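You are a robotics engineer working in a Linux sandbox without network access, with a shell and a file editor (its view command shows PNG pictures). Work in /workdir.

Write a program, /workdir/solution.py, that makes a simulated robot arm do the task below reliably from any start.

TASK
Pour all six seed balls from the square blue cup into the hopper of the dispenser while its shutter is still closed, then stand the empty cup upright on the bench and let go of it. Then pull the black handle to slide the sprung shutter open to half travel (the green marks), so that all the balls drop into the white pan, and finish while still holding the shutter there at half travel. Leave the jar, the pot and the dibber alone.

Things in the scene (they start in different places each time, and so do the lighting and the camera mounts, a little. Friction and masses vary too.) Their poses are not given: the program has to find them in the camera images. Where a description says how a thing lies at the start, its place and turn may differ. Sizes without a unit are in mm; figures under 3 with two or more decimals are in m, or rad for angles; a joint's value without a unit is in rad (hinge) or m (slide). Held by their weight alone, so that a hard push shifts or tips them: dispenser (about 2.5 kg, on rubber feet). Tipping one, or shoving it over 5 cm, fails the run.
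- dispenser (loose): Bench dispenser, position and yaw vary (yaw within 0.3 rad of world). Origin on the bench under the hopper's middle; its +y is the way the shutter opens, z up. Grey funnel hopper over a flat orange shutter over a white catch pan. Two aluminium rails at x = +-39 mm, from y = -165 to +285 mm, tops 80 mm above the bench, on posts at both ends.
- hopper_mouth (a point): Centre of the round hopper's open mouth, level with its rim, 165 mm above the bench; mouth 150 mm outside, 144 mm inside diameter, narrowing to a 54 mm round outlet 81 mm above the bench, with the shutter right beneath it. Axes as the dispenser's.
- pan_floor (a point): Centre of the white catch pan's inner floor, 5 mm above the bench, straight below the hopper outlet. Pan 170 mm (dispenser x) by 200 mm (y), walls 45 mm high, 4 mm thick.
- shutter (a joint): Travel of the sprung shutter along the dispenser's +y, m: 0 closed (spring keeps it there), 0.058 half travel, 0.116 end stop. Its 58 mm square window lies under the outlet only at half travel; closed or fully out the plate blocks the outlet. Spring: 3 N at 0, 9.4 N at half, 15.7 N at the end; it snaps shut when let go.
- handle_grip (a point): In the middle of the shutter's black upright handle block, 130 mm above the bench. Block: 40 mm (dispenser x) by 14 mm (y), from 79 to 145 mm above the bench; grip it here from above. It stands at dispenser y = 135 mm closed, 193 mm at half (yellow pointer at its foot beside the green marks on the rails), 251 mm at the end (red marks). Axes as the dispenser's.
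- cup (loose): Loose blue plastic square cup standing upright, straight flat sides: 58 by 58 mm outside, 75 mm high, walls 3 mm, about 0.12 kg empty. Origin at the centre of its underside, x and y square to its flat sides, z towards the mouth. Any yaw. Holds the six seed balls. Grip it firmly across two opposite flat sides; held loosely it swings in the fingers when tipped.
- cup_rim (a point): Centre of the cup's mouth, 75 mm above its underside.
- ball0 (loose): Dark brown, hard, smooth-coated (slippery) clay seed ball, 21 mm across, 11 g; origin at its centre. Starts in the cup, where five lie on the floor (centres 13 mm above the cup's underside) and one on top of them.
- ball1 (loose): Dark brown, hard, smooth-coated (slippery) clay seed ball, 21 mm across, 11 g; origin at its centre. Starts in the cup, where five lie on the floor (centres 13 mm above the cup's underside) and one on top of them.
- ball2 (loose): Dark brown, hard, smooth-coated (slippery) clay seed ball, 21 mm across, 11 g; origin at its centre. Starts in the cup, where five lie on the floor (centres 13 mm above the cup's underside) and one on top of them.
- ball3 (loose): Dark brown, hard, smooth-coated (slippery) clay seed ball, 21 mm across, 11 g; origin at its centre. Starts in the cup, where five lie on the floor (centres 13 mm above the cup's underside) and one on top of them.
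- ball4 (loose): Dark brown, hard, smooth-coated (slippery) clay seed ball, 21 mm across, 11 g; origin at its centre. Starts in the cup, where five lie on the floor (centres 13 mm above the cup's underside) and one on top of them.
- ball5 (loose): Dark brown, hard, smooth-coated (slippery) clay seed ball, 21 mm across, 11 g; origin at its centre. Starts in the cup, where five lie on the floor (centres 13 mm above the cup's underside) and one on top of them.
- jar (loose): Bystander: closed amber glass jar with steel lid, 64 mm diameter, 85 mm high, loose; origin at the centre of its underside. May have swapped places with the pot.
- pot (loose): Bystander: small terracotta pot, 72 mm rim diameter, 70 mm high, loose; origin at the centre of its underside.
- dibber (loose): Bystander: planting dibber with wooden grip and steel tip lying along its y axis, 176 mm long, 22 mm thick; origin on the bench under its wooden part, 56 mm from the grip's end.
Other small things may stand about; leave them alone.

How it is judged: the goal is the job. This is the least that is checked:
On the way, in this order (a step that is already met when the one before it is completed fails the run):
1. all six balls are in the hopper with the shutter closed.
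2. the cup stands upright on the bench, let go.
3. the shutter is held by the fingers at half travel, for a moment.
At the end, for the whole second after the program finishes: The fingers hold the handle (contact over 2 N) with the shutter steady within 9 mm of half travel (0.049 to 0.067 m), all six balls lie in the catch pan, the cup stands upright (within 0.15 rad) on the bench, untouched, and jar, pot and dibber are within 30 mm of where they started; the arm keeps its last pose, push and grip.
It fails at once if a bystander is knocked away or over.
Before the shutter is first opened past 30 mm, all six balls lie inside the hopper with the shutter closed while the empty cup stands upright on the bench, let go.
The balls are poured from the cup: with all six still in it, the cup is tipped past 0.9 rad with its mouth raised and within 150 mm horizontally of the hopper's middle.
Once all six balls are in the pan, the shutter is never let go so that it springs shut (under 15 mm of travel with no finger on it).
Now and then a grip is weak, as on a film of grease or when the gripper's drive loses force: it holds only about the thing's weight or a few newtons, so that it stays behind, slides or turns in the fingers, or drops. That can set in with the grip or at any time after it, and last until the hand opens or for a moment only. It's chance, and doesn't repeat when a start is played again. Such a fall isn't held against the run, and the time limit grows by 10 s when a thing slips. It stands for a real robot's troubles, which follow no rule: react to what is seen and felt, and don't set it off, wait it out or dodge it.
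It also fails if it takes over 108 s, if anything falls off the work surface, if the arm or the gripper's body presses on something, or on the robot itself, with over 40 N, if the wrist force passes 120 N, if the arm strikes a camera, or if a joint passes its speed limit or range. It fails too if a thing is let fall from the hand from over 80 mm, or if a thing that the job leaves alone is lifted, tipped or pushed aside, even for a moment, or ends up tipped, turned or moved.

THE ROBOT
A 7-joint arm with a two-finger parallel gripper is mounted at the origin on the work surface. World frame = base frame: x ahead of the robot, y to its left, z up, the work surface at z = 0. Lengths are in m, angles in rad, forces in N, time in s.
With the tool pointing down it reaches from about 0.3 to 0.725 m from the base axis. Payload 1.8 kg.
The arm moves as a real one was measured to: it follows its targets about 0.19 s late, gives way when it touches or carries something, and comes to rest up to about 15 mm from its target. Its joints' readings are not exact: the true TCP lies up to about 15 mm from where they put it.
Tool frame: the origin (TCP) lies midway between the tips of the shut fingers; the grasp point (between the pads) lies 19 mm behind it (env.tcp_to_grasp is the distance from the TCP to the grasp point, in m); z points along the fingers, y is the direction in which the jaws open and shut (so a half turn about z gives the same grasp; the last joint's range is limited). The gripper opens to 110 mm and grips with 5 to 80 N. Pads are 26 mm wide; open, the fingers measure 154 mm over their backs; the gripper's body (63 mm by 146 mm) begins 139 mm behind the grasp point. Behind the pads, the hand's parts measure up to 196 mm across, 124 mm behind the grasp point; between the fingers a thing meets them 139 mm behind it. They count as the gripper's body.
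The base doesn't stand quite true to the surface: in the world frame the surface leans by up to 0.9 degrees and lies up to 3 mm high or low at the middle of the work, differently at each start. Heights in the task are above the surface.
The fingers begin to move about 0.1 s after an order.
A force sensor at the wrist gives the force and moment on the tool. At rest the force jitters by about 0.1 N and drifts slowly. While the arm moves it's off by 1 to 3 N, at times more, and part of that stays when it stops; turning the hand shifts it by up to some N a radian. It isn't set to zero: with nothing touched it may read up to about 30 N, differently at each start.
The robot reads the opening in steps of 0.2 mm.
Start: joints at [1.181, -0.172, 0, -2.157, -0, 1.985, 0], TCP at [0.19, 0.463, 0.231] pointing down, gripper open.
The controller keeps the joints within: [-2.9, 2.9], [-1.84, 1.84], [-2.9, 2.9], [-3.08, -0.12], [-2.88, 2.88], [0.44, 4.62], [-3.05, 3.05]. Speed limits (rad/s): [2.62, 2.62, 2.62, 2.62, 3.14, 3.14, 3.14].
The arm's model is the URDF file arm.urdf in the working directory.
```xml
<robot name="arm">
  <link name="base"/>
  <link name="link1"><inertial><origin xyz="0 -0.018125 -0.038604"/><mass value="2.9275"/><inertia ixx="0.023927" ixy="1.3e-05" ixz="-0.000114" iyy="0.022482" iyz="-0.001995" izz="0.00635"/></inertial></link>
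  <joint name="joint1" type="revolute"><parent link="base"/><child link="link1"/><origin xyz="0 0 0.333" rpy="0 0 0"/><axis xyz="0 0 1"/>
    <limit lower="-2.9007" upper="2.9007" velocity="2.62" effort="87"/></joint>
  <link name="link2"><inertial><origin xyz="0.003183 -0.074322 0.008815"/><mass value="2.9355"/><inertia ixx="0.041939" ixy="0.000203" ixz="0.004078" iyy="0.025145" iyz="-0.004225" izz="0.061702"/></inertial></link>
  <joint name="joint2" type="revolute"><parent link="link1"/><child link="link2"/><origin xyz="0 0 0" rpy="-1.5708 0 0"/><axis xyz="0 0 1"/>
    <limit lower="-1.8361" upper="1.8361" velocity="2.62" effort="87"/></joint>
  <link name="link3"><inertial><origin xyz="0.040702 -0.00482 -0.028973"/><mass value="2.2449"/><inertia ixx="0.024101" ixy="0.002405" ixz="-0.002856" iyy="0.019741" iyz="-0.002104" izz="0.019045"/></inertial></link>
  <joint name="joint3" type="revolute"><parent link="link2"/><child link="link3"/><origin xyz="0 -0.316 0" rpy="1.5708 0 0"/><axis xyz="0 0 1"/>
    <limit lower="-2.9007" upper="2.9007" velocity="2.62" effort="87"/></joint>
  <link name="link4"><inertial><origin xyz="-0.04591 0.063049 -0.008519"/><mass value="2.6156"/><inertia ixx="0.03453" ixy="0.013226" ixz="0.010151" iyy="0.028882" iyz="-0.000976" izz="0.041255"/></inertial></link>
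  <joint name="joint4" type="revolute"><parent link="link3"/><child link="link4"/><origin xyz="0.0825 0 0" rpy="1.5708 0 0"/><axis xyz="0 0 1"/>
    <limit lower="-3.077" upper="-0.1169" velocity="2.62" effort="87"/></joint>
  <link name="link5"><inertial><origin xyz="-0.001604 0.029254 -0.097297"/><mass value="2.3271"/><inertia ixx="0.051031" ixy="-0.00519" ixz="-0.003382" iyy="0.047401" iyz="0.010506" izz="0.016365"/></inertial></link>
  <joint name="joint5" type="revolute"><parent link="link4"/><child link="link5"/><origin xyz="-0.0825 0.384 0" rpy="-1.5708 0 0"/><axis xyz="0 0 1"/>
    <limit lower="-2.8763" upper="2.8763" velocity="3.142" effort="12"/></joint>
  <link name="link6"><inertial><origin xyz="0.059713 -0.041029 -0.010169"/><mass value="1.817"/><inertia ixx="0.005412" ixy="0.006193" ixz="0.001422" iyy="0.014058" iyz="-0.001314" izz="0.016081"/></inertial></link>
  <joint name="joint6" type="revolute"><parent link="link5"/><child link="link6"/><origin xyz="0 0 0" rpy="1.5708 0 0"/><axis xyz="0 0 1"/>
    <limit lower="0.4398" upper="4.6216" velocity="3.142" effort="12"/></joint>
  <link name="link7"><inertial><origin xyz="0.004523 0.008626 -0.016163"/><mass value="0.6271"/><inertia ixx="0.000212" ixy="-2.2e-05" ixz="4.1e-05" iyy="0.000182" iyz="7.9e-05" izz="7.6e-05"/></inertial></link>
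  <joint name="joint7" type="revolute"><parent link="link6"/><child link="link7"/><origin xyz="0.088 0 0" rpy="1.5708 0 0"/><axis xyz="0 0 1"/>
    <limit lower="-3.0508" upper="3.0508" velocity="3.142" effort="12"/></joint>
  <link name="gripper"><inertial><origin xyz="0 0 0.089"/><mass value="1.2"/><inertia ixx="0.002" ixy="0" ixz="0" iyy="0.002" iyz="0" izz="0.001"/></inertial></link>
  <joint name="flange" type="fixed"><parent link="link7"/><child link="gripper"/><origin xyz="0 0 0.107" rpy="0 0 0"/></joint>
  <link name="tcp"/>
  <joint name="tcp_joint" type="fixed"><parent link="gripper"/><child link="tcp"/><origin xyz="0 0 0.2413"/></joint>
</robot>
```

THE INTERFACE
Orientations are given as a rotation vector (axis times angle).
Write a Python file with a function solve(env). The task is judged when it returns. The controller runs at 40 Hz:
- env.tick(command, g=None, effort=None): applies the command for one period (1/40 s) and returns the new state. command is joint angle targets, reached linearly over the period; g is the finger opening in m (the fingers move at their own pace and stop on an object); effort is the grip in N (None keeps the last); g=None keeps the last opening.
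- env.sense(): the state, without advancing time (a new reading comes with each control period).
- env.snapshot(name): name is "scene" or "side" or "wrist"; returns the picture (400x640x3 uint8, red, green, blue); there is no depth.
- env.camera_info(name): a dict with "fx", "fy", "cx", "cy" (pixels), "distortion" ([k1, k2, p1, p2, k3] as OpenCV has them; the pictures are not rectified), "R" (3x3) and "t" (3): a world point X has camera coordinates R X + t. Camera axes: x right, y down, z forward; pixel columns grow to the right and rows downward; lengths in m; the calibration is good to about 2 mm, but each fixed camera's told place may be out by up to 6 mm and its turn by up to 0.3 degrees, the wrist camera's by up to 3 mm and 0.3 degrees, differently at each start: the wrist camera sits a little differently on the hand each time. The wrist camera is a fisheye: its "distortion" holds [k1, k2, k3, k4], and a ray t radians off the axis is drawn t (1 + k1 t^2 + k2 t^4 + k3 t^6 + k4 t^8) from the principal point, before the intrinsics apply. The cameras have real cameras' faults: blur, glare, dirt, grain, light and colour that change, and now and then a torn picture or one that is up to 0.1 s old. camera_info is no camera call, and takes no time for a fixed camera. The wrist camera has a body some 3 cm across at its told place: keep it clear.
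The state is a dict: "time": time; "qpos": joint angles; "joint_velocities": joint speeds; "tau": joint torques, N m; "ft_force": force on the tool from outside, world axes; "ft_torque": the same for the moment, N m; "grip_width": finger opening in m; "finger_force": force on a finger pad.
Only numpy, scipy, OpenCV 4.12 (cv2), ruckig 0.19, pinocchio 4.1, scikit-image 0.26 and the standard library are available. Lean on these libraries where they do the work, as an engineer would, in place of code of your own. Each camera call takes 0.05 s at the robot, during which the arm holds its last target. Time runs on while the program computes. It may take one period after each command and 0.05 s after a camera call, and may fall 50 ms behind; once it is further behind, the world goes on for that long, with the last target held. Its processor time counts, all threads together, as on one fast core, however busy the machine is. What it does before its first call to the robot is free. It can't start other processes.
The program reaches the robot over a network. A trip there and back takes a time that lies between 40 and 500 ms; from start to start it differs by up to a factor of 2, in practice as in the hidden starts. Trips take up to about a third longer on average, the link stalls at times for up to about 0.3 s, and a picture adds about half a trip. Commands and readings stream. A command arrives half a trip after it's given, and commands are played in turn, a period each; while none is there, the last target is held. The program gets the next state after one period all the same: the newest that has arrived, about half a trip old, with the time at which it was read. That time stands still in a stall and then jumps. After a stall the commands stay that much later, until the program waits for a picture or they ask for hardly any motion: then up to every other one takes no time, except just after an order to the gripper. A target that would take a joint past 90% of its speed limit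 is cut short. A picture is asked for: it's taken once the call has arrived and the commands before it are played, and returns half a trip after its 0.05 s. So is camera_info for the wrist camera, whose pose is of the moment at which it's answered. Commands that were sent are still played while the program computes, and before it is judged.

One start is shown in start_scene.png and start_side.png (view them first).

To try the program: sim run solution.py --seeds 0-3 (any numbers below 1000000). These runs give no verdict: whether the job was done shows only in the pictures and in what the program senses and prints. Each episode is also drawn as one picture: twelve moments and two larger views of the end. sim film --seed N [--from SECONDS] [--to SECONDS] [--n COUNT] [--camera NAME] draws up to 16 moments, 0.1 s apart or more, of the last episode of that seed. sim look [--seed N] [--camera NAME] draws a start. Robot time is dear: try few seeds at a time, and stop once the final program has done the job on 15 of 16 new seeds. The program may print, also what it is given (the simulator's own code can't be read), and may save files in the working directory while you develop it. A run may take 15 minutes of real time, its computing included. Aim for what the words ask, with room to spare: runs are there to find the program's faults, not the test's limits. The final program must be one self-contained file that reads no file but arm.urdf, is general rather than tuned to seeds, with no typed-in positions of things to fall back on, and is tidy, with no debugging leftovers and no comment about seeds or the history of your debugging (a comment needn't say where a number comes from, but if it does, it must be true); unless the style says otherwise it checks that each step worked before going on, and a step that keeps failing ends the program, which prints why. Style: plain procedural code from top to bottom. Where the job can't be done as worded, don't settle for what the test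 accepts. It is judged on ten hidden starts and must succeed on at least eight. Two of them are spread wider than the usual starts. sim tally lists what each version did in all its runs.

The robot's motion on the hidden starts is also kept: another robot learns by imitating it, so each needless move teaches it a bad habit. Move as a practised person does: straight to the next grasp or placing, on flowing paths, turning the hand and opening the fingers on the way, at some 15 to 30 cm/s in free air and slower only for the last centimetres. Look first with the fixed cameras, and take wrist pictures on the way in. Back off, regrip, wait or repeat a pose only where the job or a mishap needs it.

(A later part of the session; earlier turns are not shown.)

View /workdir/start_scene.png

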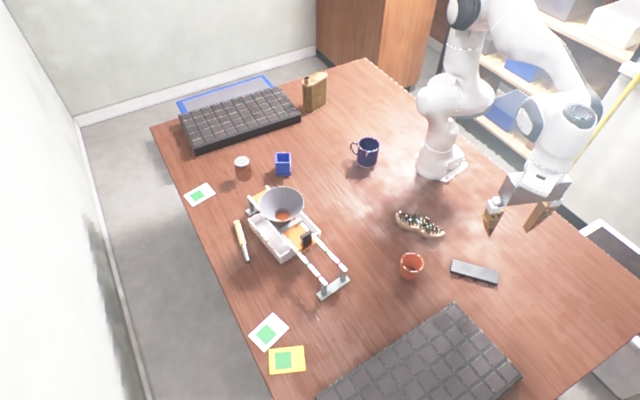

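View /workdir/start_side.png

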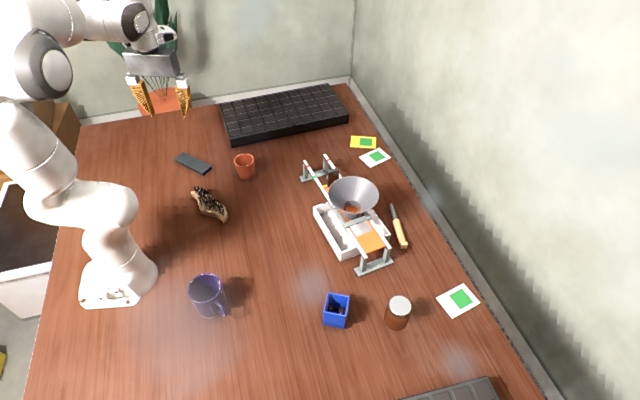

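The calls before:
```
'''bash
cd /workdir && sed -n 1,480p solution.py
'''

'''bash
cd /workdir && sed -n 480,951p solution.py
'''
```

```text
"""Pour the seed balls into the dispenser, put the cup back, and hold the shutter at half travel.

The fixed cameras say roughly where things stand; the wrist camera refines that on the way in.
Things are located by fitting their known edges to the pictures. Poses are pinocchio SE3 objects.
"""
import cv2
import numpy as np
import pinocchio as pin

cv2.setNumThreads(1)

# The things, in m.
CUP_HALF, CUP_HEIGHT, CUP_WALL = 0.029, 0.075, 0.003
RIM_RADIUS, RIM_HEIGHT, NECK_TOP = 0.075, 0.165, 0.104
RAIL_X, RAIL_HALF, RAIL_TOP, RAIL_ENDS = 0.039, 0.004, 0.080, (-0.165, 0.285)
PAN_X, PAN_Y, PAN_TOP = 0.085, 0.100, 0.045
HANDLE_Y, HANDLE_TOP, HANDLE_GRIP, HANDLE_HALF = 0.135, 0.145, 0.130, (0.020, 0.007)
HALF_TRAVEL = 0.058
SPRING_PRELOAD, SPRING_RATE = 3.5, 110.0  # N, with a little friction, and N/m
BYSTANDER_TOPS = ((0.032, 0.085), (0.035, 0.070))  # radius and height of jar lid and pot rim

# The bench area that is searched, and the size of a cell in plan views of it.
AREA_MIN, AREA_MAX, CELL = np.array([0.1, -0.65]), np.array([0.9, 0.55]), 0.004

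# The arm, and a model of how it gives way and lags.
MODEL = pin.buildModelFromUrdf("arm.urdf")
DATA = MODEL.createData()
TCP, FLANGE = MODEL.getFrameId("tcp"), MODEL.getFrameId("gripper")
Q_MIN, Q_MAX = MODEL.lowerPositionLimit + 0.12, MODEL.upperPositionLimit - 0.12
JOINT_STIFFNESS, FLANGE_STIFFNESS = np.diag([28, 31, 49, 20, 20, 22, 6.7]), np.diag([360] * 3 + [10] * 3)
JOINT_DAMPING, FLANGE_DAMPING = np.diag([4.2, 7.3, 8.0, 5.3, 2.2, 2.4, 0.9]), np.diag([35] * 3 + [1.3] * 3)
JOINT_FRICTION = np.array([0.52, 0.85, 0.36, 0.63, 0.43, 0.45, 0.24])
EXTRA_WEIGHT, CUP_WEIGHT = 1.0, 1.5  # N
DT = 1 / 40

# How the job is done.
FAST, NEAR, SLOW, TOUCH = 0.27, 0.15, 0.06, 0.035  # m/s
TURN_RATE, JOINT_RATE = 1.2, 1.3  # rad/s
GRIP_FORCE, WEAK_FORCE = 70.0, 6.0  # N
CUP_OPENING, HANDLE_OPENING = 0.082, 0.044
GRIP_HEIGHT, LEAN = 0.038, np.radians(30)  # the hand leans back so that it stays high when pouring
POUR_TILT, POUR_BEARING = np.radians(110), np.radians(103)
POUR_SETBACK, POUR_CLEARANCE = 0.09, 0.024
CARRY_HEIGHT, PASS_HEIGHT = 0.11, 0.215  # the cup over the bench; the fingertips over the hopper
FINGER_GIVE = 0.002  # how far the handle stays behind the hand under the spring's pull
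TRIES = 4

UP = np.array([0.0, 0.0, 1.0])
DOWNWARD = pin.SE3(np.diag([1.0, -1.0, -1.0]), np.zeros(3))


# ---------------------------------------------------------------- geometry

def upright(x, y, z, yaw=0.0):
    return pin.SE3(pin.rpy.rpyToMatrix(0.0, 0.0, yaw), np.array([x, y, z], float))


def pitched(angle):
    return pin.SE3(pin.rpy.rpyToMatrix(0.0, angle, 0.0), np.zeros(3))


def raised(pose, height):
    return upright(0, 0, height) * pose


def at_least(pose, height):
    return raised(pose, max(0, height - pose.translation[2]))


def apply(pose, points):
    return points @ pose.rotation.T + pose.translation


def yaw_of(pose):
    return np.arctan2(-pose.rotation[0, 1], pose.rotation[1, 1])


def levelled(pose):
    return upright(*pose.translation, yaw_of(pose))


def tilt_of(pose):
    return np.arccos(np.clip(pose.rotation[2, 2], -1, 1))


def bearing_of(pose):
    return np.arctan2(pose.translation[1], pose.translation[0])


def between(a, b, share):
    """The pose this share of the way along the straight line from a to b."""
    return pin.SE3(pin.SE3.Interpolate(a, b, share).rotation, (1 - share) * a.translation + share * b.translation)


def separation(a, b):
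    """Distance and angle between two poses."""
    step = a.actInv(b)
    return np.linalg.norm(step.translation), np.linalg.norm(pin.log3(step.rotation))


# ---------------------------------------------------------------- edge models
# An edge model is an array with a point and the edge's direction in each row.

def segment(a, b, step=0.005):
    a, b = np.array(a, float), np.array(b, float)
    length = np.linalg.norm(b - a)
    n = max(3, round(length / step))
    points = a + np.outer((np.arange(n) + 0.5) / n, b - a)
    return np.hstack([points, np.tile((b - a) / length, (n, 1))])


def rectangle(half_x, half_y, z, y=0.0, step=0.005):
    corners = [(sx * half_x, y + sy * half_y, z) for sx, sy in ((-1, -1), (1, -1), (1, 1), (-1, 1))]
    return np.vstack([segment(corners[i - 1], corners[i], step) for i in range(4)])


def circle(radius, z, n):
    a = np.arange(n) * 2 * np.pi / n
    cos, sin = np.cos(a), np.sin(a)
    return np.column_stack([radius * cos, radius * sin, np.full(n, z), -sin, cos, np.zeros(n)])


def handle_edges(travel):
    return rectangle(*HANDLE_HALF, HANDLE_TOP, HANDLE_Y + travel, 0.002)


def frame_edges():
    parts = [rectangle(PAN_X, PAN_Y, PAN_TOP)]
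    for x in (-RAIL_X, RAIL_X):
        for side in (x - RAIL_HALF, x + RAIL_HALF):
            parts.append(segment((side, PAN_Y + 0.04, RAIL_TOP), (side, RAIL_ENDS[1], RAIL_TOP), 0.008))
            parts.append(segment((side, RAIL_ENDS[0], RAIL_TOP), (side, -PAN_Y, RAIL_TOP), 0.008))
        for y in RAIL_ENDS:
            parts.append(segment((x - RAIL_HALF, y, RAIL_TOP), (x + RAIL_HALF, y, RAIL_TOP), 0.0015))
    return np.vstack(parts)


FRAME_EDGES, RIM_EDGES = frame_edges(), circle(RIM_RADIUS, RIM_HEIGHT, 90)
CUP_CORNERS = np.array([(sx * CUP_HALF, sy * CUP_HALF, z) for z in (0, CUP_HEIGHT)
                        for sx, sy in ((-1, -1), (1, -1), (1, 1), (-1, 1))])
CUP_FACES = ((3, 2, 1, 0), (4, 5, 6, 7), (0, 1, 5, 4), (1, 2, 6, 5), (2, 3, 7, 6), (3, 0, 4, 7))
CUP_NORMALS = np.array([(0, 0, -1), (0, 0, 1), (0, -1, 0), (1, 0, 0), (0, 1, 0), (-1, 0, 0)])
CUP_SIDES = {(i, j): segment(CUP_CORNERS[j], CUP_CORNERS[i], 0.004)
             for face in CUP_FACES for i, j in zip(face, face[1:] + face[:1])}
CUP_MOUTH = rectangle(CUP_HALF - CUP_WALL, CUP_HALF - CUP_WALL, CUP_HEIGHT, step=0.004)


def dispenser_edges(eye):
    """The dispenser's edges that neither hopper nor shutter hides from eye (in its own frame)."""
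    points = FRAME_EDGES[:, :3]
    rays = (eye - points) / (eye[2] - points[:, 2:])
    at_rim, at_rails = (points + rays * (z - points[:, 2:]) for z in (RIM_HEIGHT, RAIL_TOP))
    seen = np.linalg.norm(at_rim[:, :2], axis=1) > RIM_RADIUS + 0.004
    seen &= (points[:, 2] > PAN_TOP + 0.001) | (np.abs(at_rails[:, 0]) > RAIL_X + 2 * RAIL_HALF)
    return np.vstack([FRAME_EDGES[seen], RIM_EDGES])


def closed_dispenser_edges(eye):
    return np.vstack([dispenser_edges(eye), handle_edges(0.0)])


def cup_sides(eye, steepness=0.0):
    """The directed sides of the faces that eye sees at more than a grazing angle."""
    sides = set()
    for face, normal in zip(CUP_FACES, CUP_NORMALS):
        ray = eye - CUP_CORNERS[face[0]]
        if normal @ ray > steepness * np.linalg.norm(ray):
            sides.update(zip(face, face[1:] + face[:1]))
    return sides


def cup_outline(eye):
    """The cup's silhouette, directed so that the normals in the picture point outwards."""
    sides = cup_sides(eye)
    return np.vstack([CUP_SIDES[i, j] for i, j in sorted(sides) if (j, i) not in sides])


def cup_edges(eye):
    """The cup's well-seen edges, with the inner edge of its rim."""
    sides = cup_sides(eye, 0.2)
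    parts = [CUP_SIDES[i, j] for i, j in sorted(sides) if i < j or (j, i) not in sides]
    return np.vstack(parts + [CUP_MOUTH] * int(eye[2] > CUP_HEIGHT))


# ---------------------------------------------------------------- pictures

def edge_field(tone):
    """Edge direction as (cos, sin) of the doubled angle, fading to zero where edges are faint."""
    gx, gy = cv2.Sobel(tone, -1, 1, 0), cv2.Sobel(tone, -1, 0, 1)
    xx, yy, xy = (cv2.transform(a, np.ones((1, 3))) for a in (gx * gx, gy * gy, gx * gy))
    power = xx + yy
    power += 3 * np.median(power[::4, ::4]) + 0.5
    return cv2.merge([(xx - yy) / power, 2 * xy / power])


def make_view(image, info, pose):
    """A picture rectified to a pinhole camera at pose, with the feature images the fits use."""
    K = np.array([[info["fx"], 0, info["cx"]], [0, info["fy"], info["cy"]], [0, 0, 1]])
    distortion, size = np.asarray(info["distortion"], float), image.shape[1::-1]
    if len(distortion) == 4:
        lens, K = K, K + [[0, 0, 80], [0, 0, 20], [0, 0, 0]]
        size = (size[0] + 160, size[1] + 20)
        maps = cv2.fisheye.initUndistortRectifyMap(lens, distortion, np.eye(3), K, size, cv2.CV_16SC2)
    else:
        maps = cv2.initUndistortRectifyMap(K, distortion, None, K, size, cv2.CV_16SC2)
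    inside = np.pad(np.ones(np.subtract(image.shape[:2], 6), np.uint8), 3)
    clear = cv2.remap(inside, *maps, cv2.INTER_NEAREST)
    image = cv2.remap(image, *maps, cv2.INTER_LINEAR, borderMode=cv2.BORDER_REPLICATE)
    rgb = cv2.GaussianBlur(image.astype(np.float32), (0, 0), 0.8)
    red, _, blue = cv2.split(rgb)
    tone = cv2.sqrt(rgb + 2)
    return {"P": K @ pose.inverse().homogeneous[:3], "eye": pose.translation.copy(), "rgb": rgb,
            "tone": tone, "field": edge_field(tone), "clear": clear,
            "blue": (blue - red) / (blue + red + 0.15 * float(rgb[::8, ::8].mean()) + 4)}


def project(view, points):
    h = points @ view["P"][:, :3].T + view["P"][:, 3]
    return h[..., :2] / np.maximum(h[..., 2:], 1e-2)


def sample(image, pixels):
    grid = pixels.reshape(-1, pixels.shape[-2], 2).astype(np.float32)
    return cv2.remap(image, grid, None, cv2.INTER_LINEAR).reshape(pixels.shape[:-1] + image.shape[2:])


def hide(view, points):
    """Leave what lies behind the convex hull of the points out of later fits."""
    hull = cv2.convexHull(np.round(project(view, points)).astype(np.int32))
    cv2.fillConvexPoly(view["clear"], hull, 0)


def image_edges(view, pose, edges):
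    """The edges that are in clear view, with their pixels and their normals in the picture."""
    pixels = project(view, apply(pose, edges[:, :3]))
    along = project(view, apply(pose, edges[:, :3] + 1e-3 * edges[:, 3:])) - pixels
    along /= np.linalg.norm(along, axis=1, keepdims=True) + 1e-9
    seen = sample(view["clear"], pixels) > 0
    return edges[seen], pixels[seen], np.column_stack([along[seen, 1], -along[seen, 0]])


def edge_match(field, pixels, normals):
    """How well the edges in the picture run along the model's: about 0 for none, 1 for all."""
    doubled = np.column_stack([normals[:, 0] ** 2 - normals[:, 1] ** 2, 2 * normals[:, 0] * normals[:, 1]])
    return np.einsum("...ij,ij->...", sample(field, pixels), doubled) / len(normals)


def blue_match(blue, pixels, normals, gap=2.5):
    """How much bluer the picture is just inside an outline than just outside."""
    return np.mean(sample(blue, pixels - gap * normals) - sample(blue, pixels + gap * normals), axis=-1)


MATCHES = {"field": edge_match, "blue": blue_match}


def score(view, pose, model, feature):
    _, pixels, normals = image_edges(view, pose, model(pose.actInv(view["eye"])))
    return float(MATCHES[feature](view[feature], pixels, normals)) if len(pixels) >= 12 else 0.0


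def search(view, poses, model, feature, reach, stride):
    """Slide each pose over the picture by up to reach pixels; returns (score, pose), best first."""
    n = round(reach / stride)
    shifts = stride * np.mgrid[-n:n + 1, -n:n + 1].reshape(2, -1).T
    image = cv2.GaussianBlur(view[feature], (0, 0), stride / 2)
    found = []
    for pose in poses:
        edges, pixels, normals = image_edges(view, pose, model(pose.actInv(view["eye"]))[::2])
        if len(pixels) < 12:
            found.append((0.0, pose))
            continue
        scores = MATCHES[feature](image, pixels + shifts[:, None], normals)
        middle = pose.act(edges[:, :3].mean(axis=0))
        ray = np.linalg.solve(view["P"][:, :3], np.append(project(view, middle) + shifts[scores.argmax()], 1))
        ray *= np.linalg.norm(middle - view["eye"]) / np.linalg.norm(ray)
        found.append((scores.max(), upright(*(view["eye"] + ray - middle)) * pose))
    return sorted(found, key=lambda item: -item[0])


def fit(view, prior, start, model, feature, slack, reaches):
    """Robust Gauss-Newton fit of a pose to the nearest edges, sought ever fewer pixels away.

    slack says how far the pose may plausibly lie from prior, along and about its own axes.
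    """
    slack = np.array(slack)

    def moved(s):
        return prior * pin.SE3(pin.exp3(s[3:] * slack[3:]), s[:3] * slack[:3])

    offset = prior.actInv(start)
    step = np.append(offset.translation, pin.log3(offset.rotation)) / slack
    for reach in reaches:
        pose = moved(step)
        edges, pixels, normals = image_edges(view, pose, model(pose.actInv(view["eye"])))
        if len(pixels) < 12:
            break
        across = np.arange(-reach - 1, reach + 1.1, 0.5)
        profile = sample(view[feature], pixels[:, None] + across[:, None] * normals[:, None])
        change, across = profile[:, :-4] - profile[:, 4:], across[2:-2]
        strength = np.maximum(change, 0) if feature == "blue" else np.linalg.norm(change, axis=2)
        best = np.argmax(strength * np.exp(-0.5 * (across / reach) ** 2), axis=1)
        peak = strength[np.arange(len(best)), best]
        trust = np.minimum(peak / (np.percentile(peak, 40) + 1e-9), 1) ** 2
        J = np.column_stack([np.sum((project(view, apply(moved(step + d), edges[:, :3])) - pixels) * normals, axis=1)
                             for d in 0.01 * np.eye(6)]) / 0.01
        miss = np.zeros(len(best))
        for _ in range(5):
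            weighted = J.T * 0.3 * trust / (1 + (miss / max(reach / 3, 0.7)) ** 2)
            delta = np.linalg.solve(weighted @ J + np.eye(6), weighted @ across[best] - step)
            miss = across[best] - J @ delta
        step = step + delta
    return moved(step)


# ---------------------------------------------------------------- the fixed cameras

def plan_view(view, feature, z):
    """A feature image laid on the level plane at height z; columns run along x, rows along y."""
    plane = np.array([[CELL, 0, AREA_MIN[0]], [0, CELL, AREA_MIN[1]], [0, 0, z], [0, 0, 1]])
    size = tuple(int(n) for n in np.round((AREA_MAX - AREA_MIN) / CELL))
    return cv2.warpPerspective(view[feature], view["P"] @ plane, size,
                               flags=cv2.INTER_LINEAR | cv2.WARP_INVERSE_MAP, borderMode=cv2.BORDER_REPLICATE)


def peaks(plan, count, spacing):
    found = []
    for _ in range(count):
        _, height, _, cell = cv2.minMaxLoc(plan)
        found.append((height, AREA_MIN + CELL * np.array(cell)))
        cv2.circle(plan, cell, int(spacing / CELL), -1.0, -1)
    return found


def find_rings(views, radius, z, count):
    """The likeliest places of a level circle of this radius and height, as (score, xy)."""
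    n = int(radius / CELL) + 3
    v, u = np.mgrid[-n:n + 1, -n:n + 1]
    band, angle = np.exp(-(np.hypot(u, v) - radius / CELL) ** 2), 2 * np.arctan2(v, u)
    total = 0
    for view in views:
        field = edge_field(plan_view(view, "tone", z))
        match = sum(cv2.filter2D(field[..., i], -1, band * f(angle) / band.sum())
                    for i, f in enumerate((np.cos, np.sin)))
        total = total + cv2.GaussianBlur(cv2.dilate(match, np.ones((3, 3))), (0, 0), 1.0)
    return peaks(total / len(views), count, 0.05)


def find_dispenser(views):
    poses = [upright(*xy, 0, yaw) for _, xy in find_rings(views, RIM_RADIUS - 0.001, RIM_HEIGHT, 2)
             for yaw in np.arange(-0.6, 0.61, 0.025)]
    start = max(poses, key=lambda pose: sum(score(view, pose, dispenser_edges, "field") for view in views))
    slack = (0.01, 0.01, 1e-4, 1e-4, 1e-4, 0.05)
    fits = [fit(view, start, search(view, [start], dispenser_edges, "field", 5, 1)[0][1],
                dispenser_edges, "tone", slack, (3, 2, 2)) for view in views]
    match = np.mean([score(view, pose, dispenser_edges, "field") for view, pose in zip(views, fits)])
    return levelled(between(*fits, 0.5)) if match > 0.3 else None


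def find_cup(views):
    """The blue thing whose outline is most like the upright cup's, in the views that cover it."""
    covers = [cv2.erode(plan_view(view, "clear", CUP_HEIGHT / 2), np.ones((17, 17))) > 0 for view in views]
    plans = [np.where(cover, cv2.blur(plan_view(view, "blue", CUP_HEIGHT / 2), (13, 13)), np.inf)
             for view, cover in zip(views, covers)]
    slack = (0.02, 0.02, 1e-4, 1e-4, 1e-4, 0.5)
    best, cup = 0.18, None
    for _, xy in peaks(np.nan_to_num(np.minimum(*plans), posinf=-1), 3, 0.1):
        column, row = np.round((xy - AREA_MIN) / CELL).astype(int)
        poses = [upright(*xy, 0, yaw) for yaw in np.arange(0, np.pi / 2, np.pi / 16)]
        fits, matches = [], []
        for view in [view for view, cover in zip(views, covers) if cover[row, column]]:
            start = search(view, poses, cup_outline, "blue", 14, 2)[0][1]
            fits.append(fit(view, upright(*xy, 0, yaw_of(start)), start, cup_outline, "blue", slack, (3, 2, 2)))
            matches.append(score(view, fits[-1], cup_outline, "blue"))
        match = np.mean(matches) - 3 * separation(fits[0], fits[-1])[0]
        if match > best:
            yaw = np.angle(sum(np.exp(4j * yaw_of(pose)) for pose in fits)) / 4
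            best, cup = match, upright(*np.mean([pose.translation for pose in fits], axis=0), yaw)
    return cup


def find_obstacles(views, dispenser, cup):
    """What the hand must keep clear of, as upright cylinders (x, y, radius, height)."""
    found = [(*dispenser.translation[:2], RIM_RADIUS, RIM_HEIGHT)]
    for side in (-1, 1):
        found.append((*dispenser.act(np.array([side * RAIL_X, RAIL_ENDS[0], 0]))[:2], 0.01, RAIL_TOP))
        found.append((*dispenser.act(np.array([side * PAN_X, -PAN_Y, 0]))[:2], 0.005, PAN_TOP))
    for radius, height in BYSTANDER_TOPS:
        found += [(*xy, radius, height) for match, xy in find_rings(views, radius, height, 5)
                  if match > 0.45 and np.linalg.norm(xy - cup.translation[:2]) > 0.065]
    return np.array(found)


def fixed_views(robot):
    views = []
    for name in ("scene", "side"):
        info = robot["env"].camera_info(name)
        views.append(make_view(robot["env"].snapshot(name), info, camera_pose(info)))
    return views


def camera_pose(info):
    return pin.SE3(np.array(info["R"]), np.array(info["t"])).inverse()


# ---------------------------------------------------------------- the wrist camera

def wrist_view(robot):
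    """A wrist picture, placed where the joint readings put the camera."""
    image = robot["env"].snapshot("wrist")
    robot["state"] = state = robot["env"].sense()
    hand = tool_pose(state["qpos"] - 0.06 * state["joint_velocities"])
    return dict(make_view(image, robot["lens"], hand * robot["mount"]), hand=hand, opening=state["grip_width"])


def hide_fingers(view):
    inner = view["opening"] / 2 + 0.003
    for side in (-1, 1):
        finger = [(x, side * y, z) for x in (-0.015, 0.015)
                  for y, z in ((inner, 0.002), (inner, -0.14), (inner + 0.048, -0.14))]
        hide(view, apply(view["hand"], np.array(finger)))


def cup_match(view, pose):
    """How well the cup's edges show at pose; zero unless what they enclose is blue."""
    _, pixels, normals = image_edges(view, pose, cup_outline(pose.actInv(view["eye"])))
    is_blue = len(pixels) >= 12 and blue_match(view["blue"], pixels, normals, gap=10) > 0.12
    return score(view, pose, cup_edges, "field") if is_blue else 0.0


def fit_cup(view, prior, poses, reach, slack):
    """Find the cup by its blue outline or, as its glossy walls can mirror the bench, by its rim.

    Both edges of the rim are then fitted, starting from a range of distances.
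    """
    fits = []
    for model, feature, detail in ((cup_outline, "blue", "blue"), (cup_edges, "field", "tone")):
        for _, start in search(view, poses, model, feature, reach, 4)[:2]:
            rough = fit(view, prior, start, model, detail, slack, (7, 4))
            ray = rough.act(UP * CUP_HEIGHT) - view["eye"]
            scaled = [upright(*(k * ray)) * rough for k in np.linspace(-0.1, 0.08, 10)]
            for _, pose in search(view, scaled, cup_edges, "field", 8, 2)[:3]:
                pose = fit(view, prior, pose, cup_edges, "tone", slack, (3, 2, 2))
                fits.append((cup_match(view, pose), pose))
            match, pose = max(fits, key=lambda item: item[0])
            if match > 0.8:
                return match, pose
    return match, pose


def see_standing_cup(view, guess):
    poses = [guess * upright(0, 0, 0, yaw) for yaw in np.linspace(-0.3, 0.3, 7)]
    match, pose = fit_cup(view, guess, poses, 60, (0.02, 0.02, 0.008, 0.012, 0.012, 0.3))
    return levelled(pose) if match > 0.45 else None


def see_held_cup(view, grip):
    """The hand's pose in the frame of the cup it holds; grip is what that was last known to be."""
    slack = (0.02, 0.004, 0.02, 0.02, 0.3, 0.02)
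    guess = view["hand"] * grip.inverse()
    match, pose = fit_cup(view, guess, [guess], 24, slack)
    if match < 0.6:
        pads = guess * upright(0, 0, GRIP_HEIGHT)
        poses = [raised(pads * pitched(turn) * upright(0, 0, -GRIP_HEIGHT), -slide)
                 for turn in np.radians(np.arange(-105, 50, 12)) for slide in (0, 0.015, 0.03)]
        wide_match, wide_pose = fit_cup(view, guess, poses, 28, slack)
        if wide_match > match + 0.1:
            match, pose = wide_match, wide_pose
    return pose.actInv(view["hand"]) if match > 0.45 else None


def see_dispenser(view, guess, model):
    hide_fingers(view)
    poses = [guess * upright(0, 0, z, yaw) for z in (-0.008, 0, 0.008) for yaw in (-0.025, 0, 0.025)]
    slack = (0.012, 0.012, 0.008, 0.01, 0.01, 0.03)
    fits = [fit(view, guess, start, model, "tone", slack, (6, 4, 3, 2))
            for _, start in search(view, poses, model, "field", 48, 4)[:3]]
    pose = max(fits, key=lambda pose: score(view, pose, model, "field"))
    return pose if score(view, pose, model, "field") > 0.3 else None
```

```text

def see_travel(view, dispenser):
    """The shutter's travel, from the top of the handle, which lies between the fingers."""
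    held = dispenser.actInv(view["hand"].translation)[1] - HANDLE_Y
    travels = held + np.arange(-0.006, 0.0041, 0.0005)
    matches = [score(view, dispenser, lambda eye: handle_edges(travel), "field") for travel in travels]
    return travels[np.argmax(matches)] if max(matches) > 0.3 else held


def balls_in_cup(view, cup):
    """Whether a patch of the cup's inside is less like its blue walls than like the brown bench."""
    corners = project(view, apply(cup, CUP_CORNERS[4:] * (0.85, 0.85, 1)))
    mouth = cv2.fillConvexPoly(np.zeros_like(view["clear"]), np.round(corners).astype(np.int32), 1)
    size = round(0.2 * np.linalg.norm(corners[0] - corners[1]))
    patches = cv2.blur(view["blue"], (size, size))[cv2.erode(mouth, np.ones((size, size))) > 0]
    _, pixels, normals = image_edges(view, cup, cup_outline(cup.actInv(view["eye"])))
    bench = np.median(sample(view["blue"], pixels + 10 * normals))
    return patches.min() - bench < 0.42 * (np.percentile(patches, 90) - bench)


def neck_colour(view, dispenser, y, percentile):
    """The colour in the hopper's neck around y, relative to that of the funnel's far side."""
    patch = np.vstack([circle(radius, NECK_TOP, 16)[:, :3] for radius in (0.004, 0.008, 0.012)]) + (0, y, 0)
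    funnel = circle(0.04, 0.121, 40)[20:, :3]
    inner, outer = (sample(view["rgb"], project(view, apply(dispenser, points))) for points in (patch, funnel))
    return np.percentile(inner, percentile, axis=0) / (np.median(outer, axis=0) + 1)


def shutter_is_bare(view, dispenser):
    """Whether nothing but the orange shutter shows in the neck."""
    red, _, blue = neck_colour(view, dispenser, 0, 15)
    return red > 0.75 and red - blue > 0.55


def neck_is_blocked(view, dispenser):
    """Whether dark balls fill the neck, where the white pan should show through."""
    return max(neck_colour(view, dispenser, y, 50)[2] for y in (-0.01, 0.01)) < 0.88


def look(robot, what, reading):
    """Take wrist pictures until reading(view) finds something; returns that and the view."""
    for _ in range(3):
        view = wrist_view(robot)
        found = reading(view)
        if found is not None:
            return found, view
    print(f"The wrist camera does not show {what}.")
    return None, view


# ---------------------------------------------------------------- motion

def tool_pose(q):
    pin.framesForwardKinematics(MODEL, DATA, q)
    return DATA.oMf[TCP].copy()


def joints_for(pose, near):
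    """Joint angles close to near, with the elbow up, and by how much they miss the pose."""
    weights, elbow = np.array([1000, 1000, 1000, 300, 300, 300]), 0.6 * np.eye(7)[2]
    q = near.copy()
    for _ in range(40):
        error = pose.actInv(tool_pose(q))
        J = pin.Jlog6(error) @ pin.computeFrameJacobian(MODEL, DATA, q, TCP)
        miss = weights * pin.log6(error).vector
        step = np.linalg.lstsq(np.vstack([weights[:, None] * J, elbow, 0.3 * np.eye(7)]),
                               -np.r_[miss, elbow @ q, 0.3 * (q - near)], rcond=None)[0]
        q = np.clip(q + step * 0.3 / max(np.abs(step).max(), 0.3), Q_MIN, Q_MAX)
        if np.abs(step).max() < 1e-3:
            break
    return q, np.linalg.norm(miss) / 1000


def plan_path(q, legs, blend):
    """Joint angles for each period along legs of (goal, speed[, turn rate]), with rounded corners.

    A goal that is a pose is reached in a straight line, one of joint angles by turning the joints.
    """
    knots, times = [q], [0.0]
    for goal, speed, *rate in legs:
        first, start = knots[-1], tool_pose(knots[-1])
        straight = isinstance(goal, pin.SE3)
        distance, angle = separation(start, goal if straight else tool_pose(goal))
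        n = int(max(distance / 0.05, angle / 0.25)) + 1
        for share in np.arange(1, n + 1) / n:
            if straight:
                knot, miss = joints_for(between(start, goal, share), knots[-1])
                if miss > 0.02:
                    raise RuntimeError("a pose on the way is out of the arm's reach")
            else:
                knot = first + share * (goal - first)
            distance, angle = separation(tool_pose(knots[-1]), tool_pose(knot))
            times.append(times[-1] + max(distance / speed, angle / (rate[0] if rate else TURN_RATE),
                                         np.abs(knot - knots[-1]).max() / JOINT_RATE, 1e-3))
            knots.append(knot)
    window = np.hanning(round(blend / DT) + 2)[1:-1]
    ticks = DT * np.arange(1 - len(window), np.ceil(times[-1] / DT) + len(window))
    return np.column_stack([np.convolve(np.interp(ticks, times, joint), window / window.sum(), "valid")
                            for joint in np.transpose(knots)])


def command(robot, q):
    """One control period, aiming past q by as much as inertia, damping, friction and load take."""
    speed = (q - robot["q"]) / DT
    acceleration = (speed - robot["speed"]) / DT
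    robot.update(q=q, speed=speed, drag=np.clip(0.9 * robot["drag"] + speed / 0.08, -1, 1))
    J = pin.computeFrameJacobian(MODEL, DATA, q, FLANGE, pin.LOCAL_WORLD_ALIGNED).copy()
    J_tip = pin.computeFrameJacobian(MODEL, DATA, q, TCP, pin.LOCAL_WORLD_ALIGNED)[:3]
    torque = J_tip.T @ (EXTRA_WEIGHT * UP - robot["load"](q)) + JOINT_FRICTION * robot["drag"]
    torque += (JOINT_DAMPING + J.T @ FLANGE_DAMPING @ J) @ speed
    torque += pin.rnea(MODEL, DATA, q, speed, acceleration)
    torque -= pin.computeGeneralizedGravity(MODEL, DATA, q)
    target = q + np.linalg.solve(JOINT_STIFFNESS + J.T @ FLANGE_STIFFNESS @ J, torque)
    target = np.clip(target, Q_MIN - 0.06, Q_MAX + 0.06)
    robot["state"] = robot["env"].tick(target, g=robot["opening"], effort=GRIP_FORCE)


def move(robot, legs, alarm=None, blend=0.5):
    """Follow the legs. If alarm(state) goes off, brake along the path and return False."""
    path = plan_path(robot["q"], legs, blend)
    for i, q in enumerate(path):
        command(robot, q)
        if alarm and alarm(robot["state"]):
            for ahead in np.cumsum(0.5 + 0.5 * np.cos(np.linspace(0, np.pi, 12))):
                command(robot, np.array([np.interp(i + ahead, range(len(path)), joint) for joint in path.T]))
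            return False
    return True


def wait(robot, seconds, until=None):
    """Hold the pose for a time, or until(state); returns whether that came true."""
    for _ in range(round(seconds / DT)):
        command(robot, robot["q"])
        if until and until(robot["state"]):
            return True
    return False


def close_on(robot, thickness):
    """Close the fingers gently; returns whether they grip something of this thickness firmly."""
    for opening in np.arange(robot["opening"], thickness - 0.004, -0.12 * DT):
        robot["opening"] = opening
        command(robot, robot["q"])
    robot["opening"] = 0.0
    return wait(robot, 1.0, lambda state: holds(state, thickness, GRIP_FORCE / 2))


def holds(state, thickness, force=WEAK_FORCE):
    return abs(state["grip_width"] - thickness) < 0.007 and state["finger_force"] > force


def handle_slips(state):
    return not holds(state, 2 * HANDLE_HALF[1])


def cup_is_gone(state):
    return state["grip_width"] < 2 * CUP_HALF - 0.012


def cup_slipping():
    """An alarm for when the grip on the cup fails, or is less than firm for more than a moment."""
    firm = []

    def alarm(state):
        if not firm or holds(state, 2 * CUP_HALF, GRIP_FORCE / 2):
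            firm.append(state["time"])
        return not holds(state, 2 * CUP_HALF) or state["time"] - firm[-1] > 0.25

    return alarm


def pushed(robot, limit):
    """An alarm for when the force on the tool has changed by more than limit."""
    rest = robot["state"]["ft_force"]
    return lambda state: np.linalg.norm(state["ft_force"] - rest) > limit


def no_load(q):
    return np.zeros(3)


def cup_load(q):
    return -CUP_WEIGHT * UP


# ---------------------------------------------------------------- the cup

def cup_grip(robot):
    """The hand's intended pose in the cup's frame; the cup pours towards its own +x."""
    return upright(0, 0, GRIP_HEIGHT) * pitched(-LEAN) * DOWNWARD * upright(0, 0, robot["env"].tcp_to_grasp)


def hand_clearance(hand, obstacles):
    """The least gap between the open hand's outline and the obstacles."""
    points = apply(hand, np.array([(x * (0.013 if back < 0.14 else 0.032), y * (CUP_OPENING / 2 + 0.3 * back), -back)
                                   for back in np.arange(0, 0.17, 0.02) for x in (-1, 1) for y in (-1, 0, 1)]))
    beside = np.linalg.norm(points[:, None, :2] - obstacles[:, :2], axis=2) - obstacles[:, 2]
    return np.maximum(beside, points[:, 2:] - obstacles[:, 3]).min()


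def choose_side(robot, cup, obstacles):
    """The cup's frame turned to the side that is best to take it from, and the joints to look from."""
    bearing, options = bearing_of(cup), []
    for turn in (yaw_of(cup) - bearing + 0.5) % (np.pi / 2) - 0.5 + np.array([0, np.pi / 2]):
        spot = upright(*cup.translation, bearing + turn)
        hand = spot * cup_grip(robot)
        q, miss = joints_for(hand, np.array([bearing, 0.2, 0, -2.0, 0, 2.2, -turn]))
        q_look, look_miss = joints_for(hand * upright(0, 0, -0.09), q)
        _, high_miss = joints_for(raised(hand, CARRY_HEIGHT), q)
        # Awkward are a wrist or an elbow that is nearly straight, and turning a hand that is already there.
        awkward = abs(turn - 1.1) + 3 * max(0, q[5] - 2.8) + 2 * max(0, q_look[3] + 1.0)
        distance, angle = separation(tool_pose(robot["q"]), hand)
        awkward += angle * (distance < 0.25)
        cramped = max(0, 0.03 - hand_clearance(hand, obstacles))
        options.append((awkward + 100 * cramped + 500 * (miss + look_miss + high_miss), spot, q_look))
    return min(options, key=lambda option: option[0])[1:]


def reach_cup(robot, cup, obstacles):
    """Bring the open hand to where it sees the cup; returns the cup's pose from there, and the view."""
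    spot, q_look = choose_side(robot, cup, obstacles)
    robot["opening"] = CUP_OPENING
    hand, legs = tool_pose(robot["q"]), []
    distance, angle = separation(hand, tool_pose(q_look))
    if distance > 0.15 or angle > 0.3:
        q_over = q_look + (robot["q"] - q_look) * 0.08 / max(distance, 0.2)
        q_over = joints_for(at_least(tool_pose(q_over), PASS_HEIGHT), q_over)[0]
        legs = [(at_least(hand, CARRY_HEIGHT), FAST), (q_over, FAST)]
    legs.append((q_look, FAST))
    move(robot, legs, blend=0.6)
    return look(robot, "the cup", lambda view: see_standing_cup(view, spot))


def grasp_cup(robot, spot):
    """Close on the cup; returns the hand's pose in the cup's frame, or None without a firm grip."""
    hand = spot * cup_grip(robot)
    distance, _ = separation(tool_pose(robot["q"]), hand)
    legs = [(hand * upright(0, 0, -back), NEAR) for back in (0.055, 0.015) if back < distance]
    if not move(robot, legs + [(hand, SLOW)], pushed(robot, 10), blend=0.4):
        print("The hand met something on its way to the cup.")
        return None
    if not close_on(robot, 2 * CUP_HALF):
        print("The fingers got no firm grip on the cup.")
        return None
    return spot.actInv(tool_pose(robot["state"]["qpos"]))


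def pouring_pose(dispenser, tilt, setback=POUR_SETBACK):
    """The cup tipped towards the hopper, with its lowest edge just above the level of the rim.

    The cup pours across the arm. At a distant hopper it starts nearer the base and swings round.
    """
    swing = np.clip(3.5 * (np.linalg.norm(dispenser.translation[:2]) - 0.52), 0, 0.7)
    heading = bearing_of(dispenser) + POUR_BEARING - swing * max(0, 1 - tilt / POUR_TILT)
    height = RIM_HEIGHT + POUR_CLEARANCE + CUP_HEIGHT * max(0, -np.cos(tilt))
    pivot = upright(*dispenser.translation, heading) * upright(-setback, 0, height)
    return pivot * pitched(tilt) * upright(-CUP_HALF, 0, 0)


def has_slipped(grip, seen, slide, turn):
    """Whether the cup has slid or turned between the pads by more than this."""
    distance, angle = separation(*(pose.inverse() * upright(0, 0, GRIP_HEIGHT) for pose in (grip, seen)))
    return distance > slide or angle > turn


def carry_to_hopper(robot, dispenser, spot, grip):
    """Lift the cup and bring it up to the rim; returns False if the grip does not last."""
    robot["load"] = cup_load
    height = (raised(spot, CARRY_HEIGHT) * grip).translation[2]
    ready = pouring_pose(dispenser, 0.15, POUR_SETBACK + 0.01) * grip
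    for _ in range(TRIES):
        if move(robot, [(at_least(tool_pose(robot["q"]), height), FAST), (ready, FAST)], cup_slipping(), blend=0.6):
            return True
        print(f"The grip on the cup went weak; it is now {robot['state']['finger_force']:.0f} N.")
        if not holds(robot["state"], 2 * CUP_HALF, GRIP_FORCE / 2):
            break
    return False


def pour(robot, dispenser, spot, grip):
    """Carry the cup to the hopper and tip it; returns whether tipping began, and the grip."""
    if not carry_to_hopper(robot, dispenser, spot, grip):
        return False, grip
    seen, view = look(robot, "the cup in the hand", lambda view: see_held_cup(view, grip))
    if seen is None:
        return False, grip
    if has_slipped(grip, seen, 0.012, 0.22):
        print("The cup has slipped in the fingers.")
        return False, seen
    hide(view, apply(view["hand"] * seen.inverse(), CUP_CORNERS * 1.1))
    hopper = see_dispenser(view, dispenser, closed_dispenser_edges)
    hopper = dispenser if hopper is None else hopper
    legs = [(pouring_pose(hopper, tilt) * grip, FAST, 1.0) for tilt in (0.45, 0.8, 1.15)]
    legs += [(pouring_pose(hopper, tilt) * grip, FAST, 0.55) for tilt in (1.35, np.pi / 2, POUR_TILT)]
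    if move(robot, legs, cup_slipping()):
        wait(robot, 0.2)
    else:
        print("The grip on the cup went weak while tipping it.")
    return True, grip


def above_spot(robot, spot, grip, height):
    """The hand's pose that has the cup upright over spot, at height unless it is already lower."""
    cup = tool_pose(robot["q"]) * grip.inverse()
    return raised(spot, np.clip(cup.translation[2] - spot.translation[2], 0, height)) * grip


def set_down(robot, dispenser, spot, grip):
    """Right the cup, carry it back to spot and lower it until the bench bears it."""
    cup = tool_pose(robot["q"]) * grip.inverse()
    legs = []
    if tilt_of(cup) > 1.1:
        legs.append((raised(pouring_pose(dispenser, 1.0), 0.02) * grip, FAST))
    if np.linalg.norm((cup.translation - spot.translation)[:2]) > 0.02:
        legs.append((raised(spot, CARRY_HEIGHT) * grip, FAST))
    if not move(robot, legs + [(above_spot(robot, spot, grip, 0.045), FAST)], cup_is_gone, blend=0.6):
        return
    seen, _ = look(robot, "the cup in the hand", lambda view: see_held_cup(view, grip))
    legs = []
    if seen is not None and has_slipped(grip, seen, 0.008, 0.15):
        grip = seen
        legs.append((above_spot(robot, spot, grip, 0.035), NEAR))
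    legs.append((above_spot(robot, spot, grip, 0.012), NEAR))
    rest = robot["state"]["ft_force"][2]

    def landed(state):
        short = tool_pose(state["qpos"]).translation[2] - tool_pose(robot["q"]).translation[2]
        held_up = short > 0.002 and np.abs(state["joint_velocities"]).max() < 0.02
        return held_up or state["ft_force"][2] - rest > 1.5 or cup_is_gone(state)

    for depth in (0.004, 0.01, 0.017, 0.025):
        move(robot, legs + [(raised(spot, -depth) * grip, TOUCH)], pushed(robot, 8), blend=0.4)
        if wait(robot, 0.4, landed):
            return
        legs = []
    print("No contact with the bench was felt, as happens when the cup slides in the fingers.")


def find_lost_cup(robot):
    """Draw the arm out of the fixed cameras' way and look for the cup."""
    move(robot, [(at_least(tool_pose(robot["q"]), PASS_HEIGHT), FAST), (robot["home"], FAST)])
    for _ in range(2):
        cup = find_cup(fixed_views(robot))
        if cup is not None:
            return cup
    raise RuntimeError("the cup no longer stands upright on the bench")


def empty_cup_into_hopper(robot, dispenser, cup, obstacles):
    """Pour and put the cup back, gripping it afresh if it slips or keeps a ball."""
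    tipped = False
    spot, view = reach_cup(robot, cup, obstacles)
    for _ in range(TRIES + 2):
        if spot is None:
            spot, view = reach_cup(robot, find_lost_cup(robot), obstacles)
        if spot is None:
            break
        if tipped and not balls_in_cup(view, spot):
            return
        cup, grip = spot, grasp_cup(robot, spot)
        if grip is not None:
            began, grip = pour(robot, dispenser, cup, grip)
            tipped = tipped or began
            if not cup_is_gone(robot["state"]):
                set_down(robot, dispenser, cup, grip)
        placed = grip is not None and not cup_is_gone(robot["state"])
        robot.update(opening=CUP_OPENING, load=no_load)
        wait(robot, 0.15)
        if placed:
            spot, view = look(robot, "the cup standing", lambda view: see_standing_cup(view, cup))
        if not placed or spot is None:
            spot, view = reach_cup(robot, cup, obstacles)
    raise RuntimeError("the cup could not be emptied and stood on the bench")


# ---------------------------------------------------------------- the shutter

def handle_grip(robot, dispenser, travel):
    """The hand on the handle, with one finger behind it so that the pull needs no friction.

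    Far from the base the hand leans back, which spares the arm from stretching.
    """
    reach = np.linalg.norm(dispenser.act(np.array([0, HANDLE_Y + HALF_TRAVEL, 0]))[:2])
    lean = pitched(-np.clip(3 * (reach - 0.7), 0, 0.35))
    at_handle = dispenser * upright(0, HANDLE_Y + travel, HANDLE_GRIP) * lean * DOWNWARD
    return at_handle * upright(0, 0, robot["env"].tcp_to_grasp)


def grasp_handle(robot, dispenser):
    """Pass over the hopper and grip the handle; returns the dispenser's pose as seen from there."""
    hand, above = tool_pose(robot["q"]), raised(handle_grip(robot, dispenser, 0), 0.085)
    legs = [at_least(hand, CARRY_HEIGHT - 0.01), at_least(between(hand, above, 0.15), PASS_HEIGHT),
            at_least(between(hand, above, 0.9), PASS_HEIGHT), above]
    move(robot, [(pose, FAST) for pose in legs], blend=0.6)
    for _ in range(TRIES):
        seen, view = look(robot, "the dispenser", lambda view: see_dispenser(view, dispenser, closed_dispenser_edges))
        if seen is None:
            break
        if shutter_is_bare(view, seen):
            raise RuntimeError("the balls are not in the hopper")
        robot["opening"] = HANDLE_OPENING
        hand = handle_grip(robot, seen, 0)
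        legs = [(raised(hand, 0.05), NEAR), (raised(hand, 0.015), NEAR), (hand, SLOW)]
        if move(robot, legs, pushed(robot, 10), blend=0.4) and close_on(robot, 2 * HANDLE_HALF[1]):
            return seen
        robot["opening"] = HANDLE_OPENING
        wait(robot, 0.3)
        move(robot, [(above, NEAR)])
    raise RuntimeError("the handle could not be gripped")


def hold_shutter_half_open(robot, dispenser):
    """Pull until the wrist camera shows half travel and an empty hopper; returns the travel."""
    along = dispenser.rotation[:, 1]
    closed = handle_grip(robot, dispenser, 0).translation

    def spring(q):
        travel = along @ (tool_pose(q).translation - closed)
        return -along * (SPRING_PRELOAD * np.clip(travel / 0.004, 0, 1) + SPRING_RATE * travel)

    robot["load"] = spring
    aim, shake = HALF_TRAVEL + FINGER_GIVE, []
    for _ in range(2 * TRIES):
        legs = [(handle_grip(robot, dispenser, aim + offset), 0.08) for offset in shake + [0]]
        if not move(robot, legs, handle_slips, blend=0.4) or wait(robot, 0.6, handle_slips):
            print("The grip on the handle went weak; renewing it with a finger still behind the handle.")
            robot["opening"] = min(robot["state"]["grip_width"] + 0.016, 0.11)
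            wait(robot, 0.4)
            close_on(robot, 2 * HANDLE_HALF[1])
            continue
        seen, view = look(robot, "the dispenser", lambda view: see_dispenser(view, dispenser, dispenser_edges))
        if seen is None:
            raise RuntimeError("the shutter's travel cannot be checked")
        travel, shake = see_travel(view, seen), []
        if handle_slips(robot["state"]):
            continue
        if abs(travel - HALF_TRAVEL) > 0.004:
            aim -= travel - HALF_TRAVEL
        elif neck_is_blocked(view, seen):
            print("Balls are stuck in the hopper; working the shutter to and fro.")
            shake = [0.02, -0.02]
        else:
            return travel
    raise RuntimeError("the shutter does not settle at half travel with the hopper empty")


# ---------------------------------------------------------------- the job

def survey(robot):
    for _ in range(3):
        views = fixed_views(robot)
        dispenser, cup = find_dispenser(views), find_cup(views)
        if dispenser is not None and cup is not None:
            return dispenser, cup, find_obstacles(views, dispenser, cup)
    raise RuntimeError("the fixed cameras do not show the dispenser and the cup")


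def solve(env):
    # robot["q"] is where the arm is meant to be, "drag" the way each joint's friction last acted,
    # and "load" gives the outside force on the tool that is expected at given joint angles.
    lens, state = env.camera_info("wrist"), env.sense()
    q = np.array(state["qpos"])
    robot = {"env": env, "state": state, "q": q, "home": q, "speed": np.zeros(7), "drag": np.zeros(7),
             "load": no_load, "opening": None, "lens": lens, "mount": tool_pose(q).actInv(camera_pose(lens))}
    try:
        dispenser, cup, obstacles = survey(robot)
        empty_cup_into_hopper(robot, dispenser, cup, obstacles)
        dispenser = grasp_handle(robot, dispenser)
        travel = hold_shutter_half_open(robot, dispenser)
        print(f"Done: the hopper is empty and the shutter is held at {1000 * travel:.0f} mm.")
    except RuntimeError as reason:
        print(f"Stopped: {reason}.")
```

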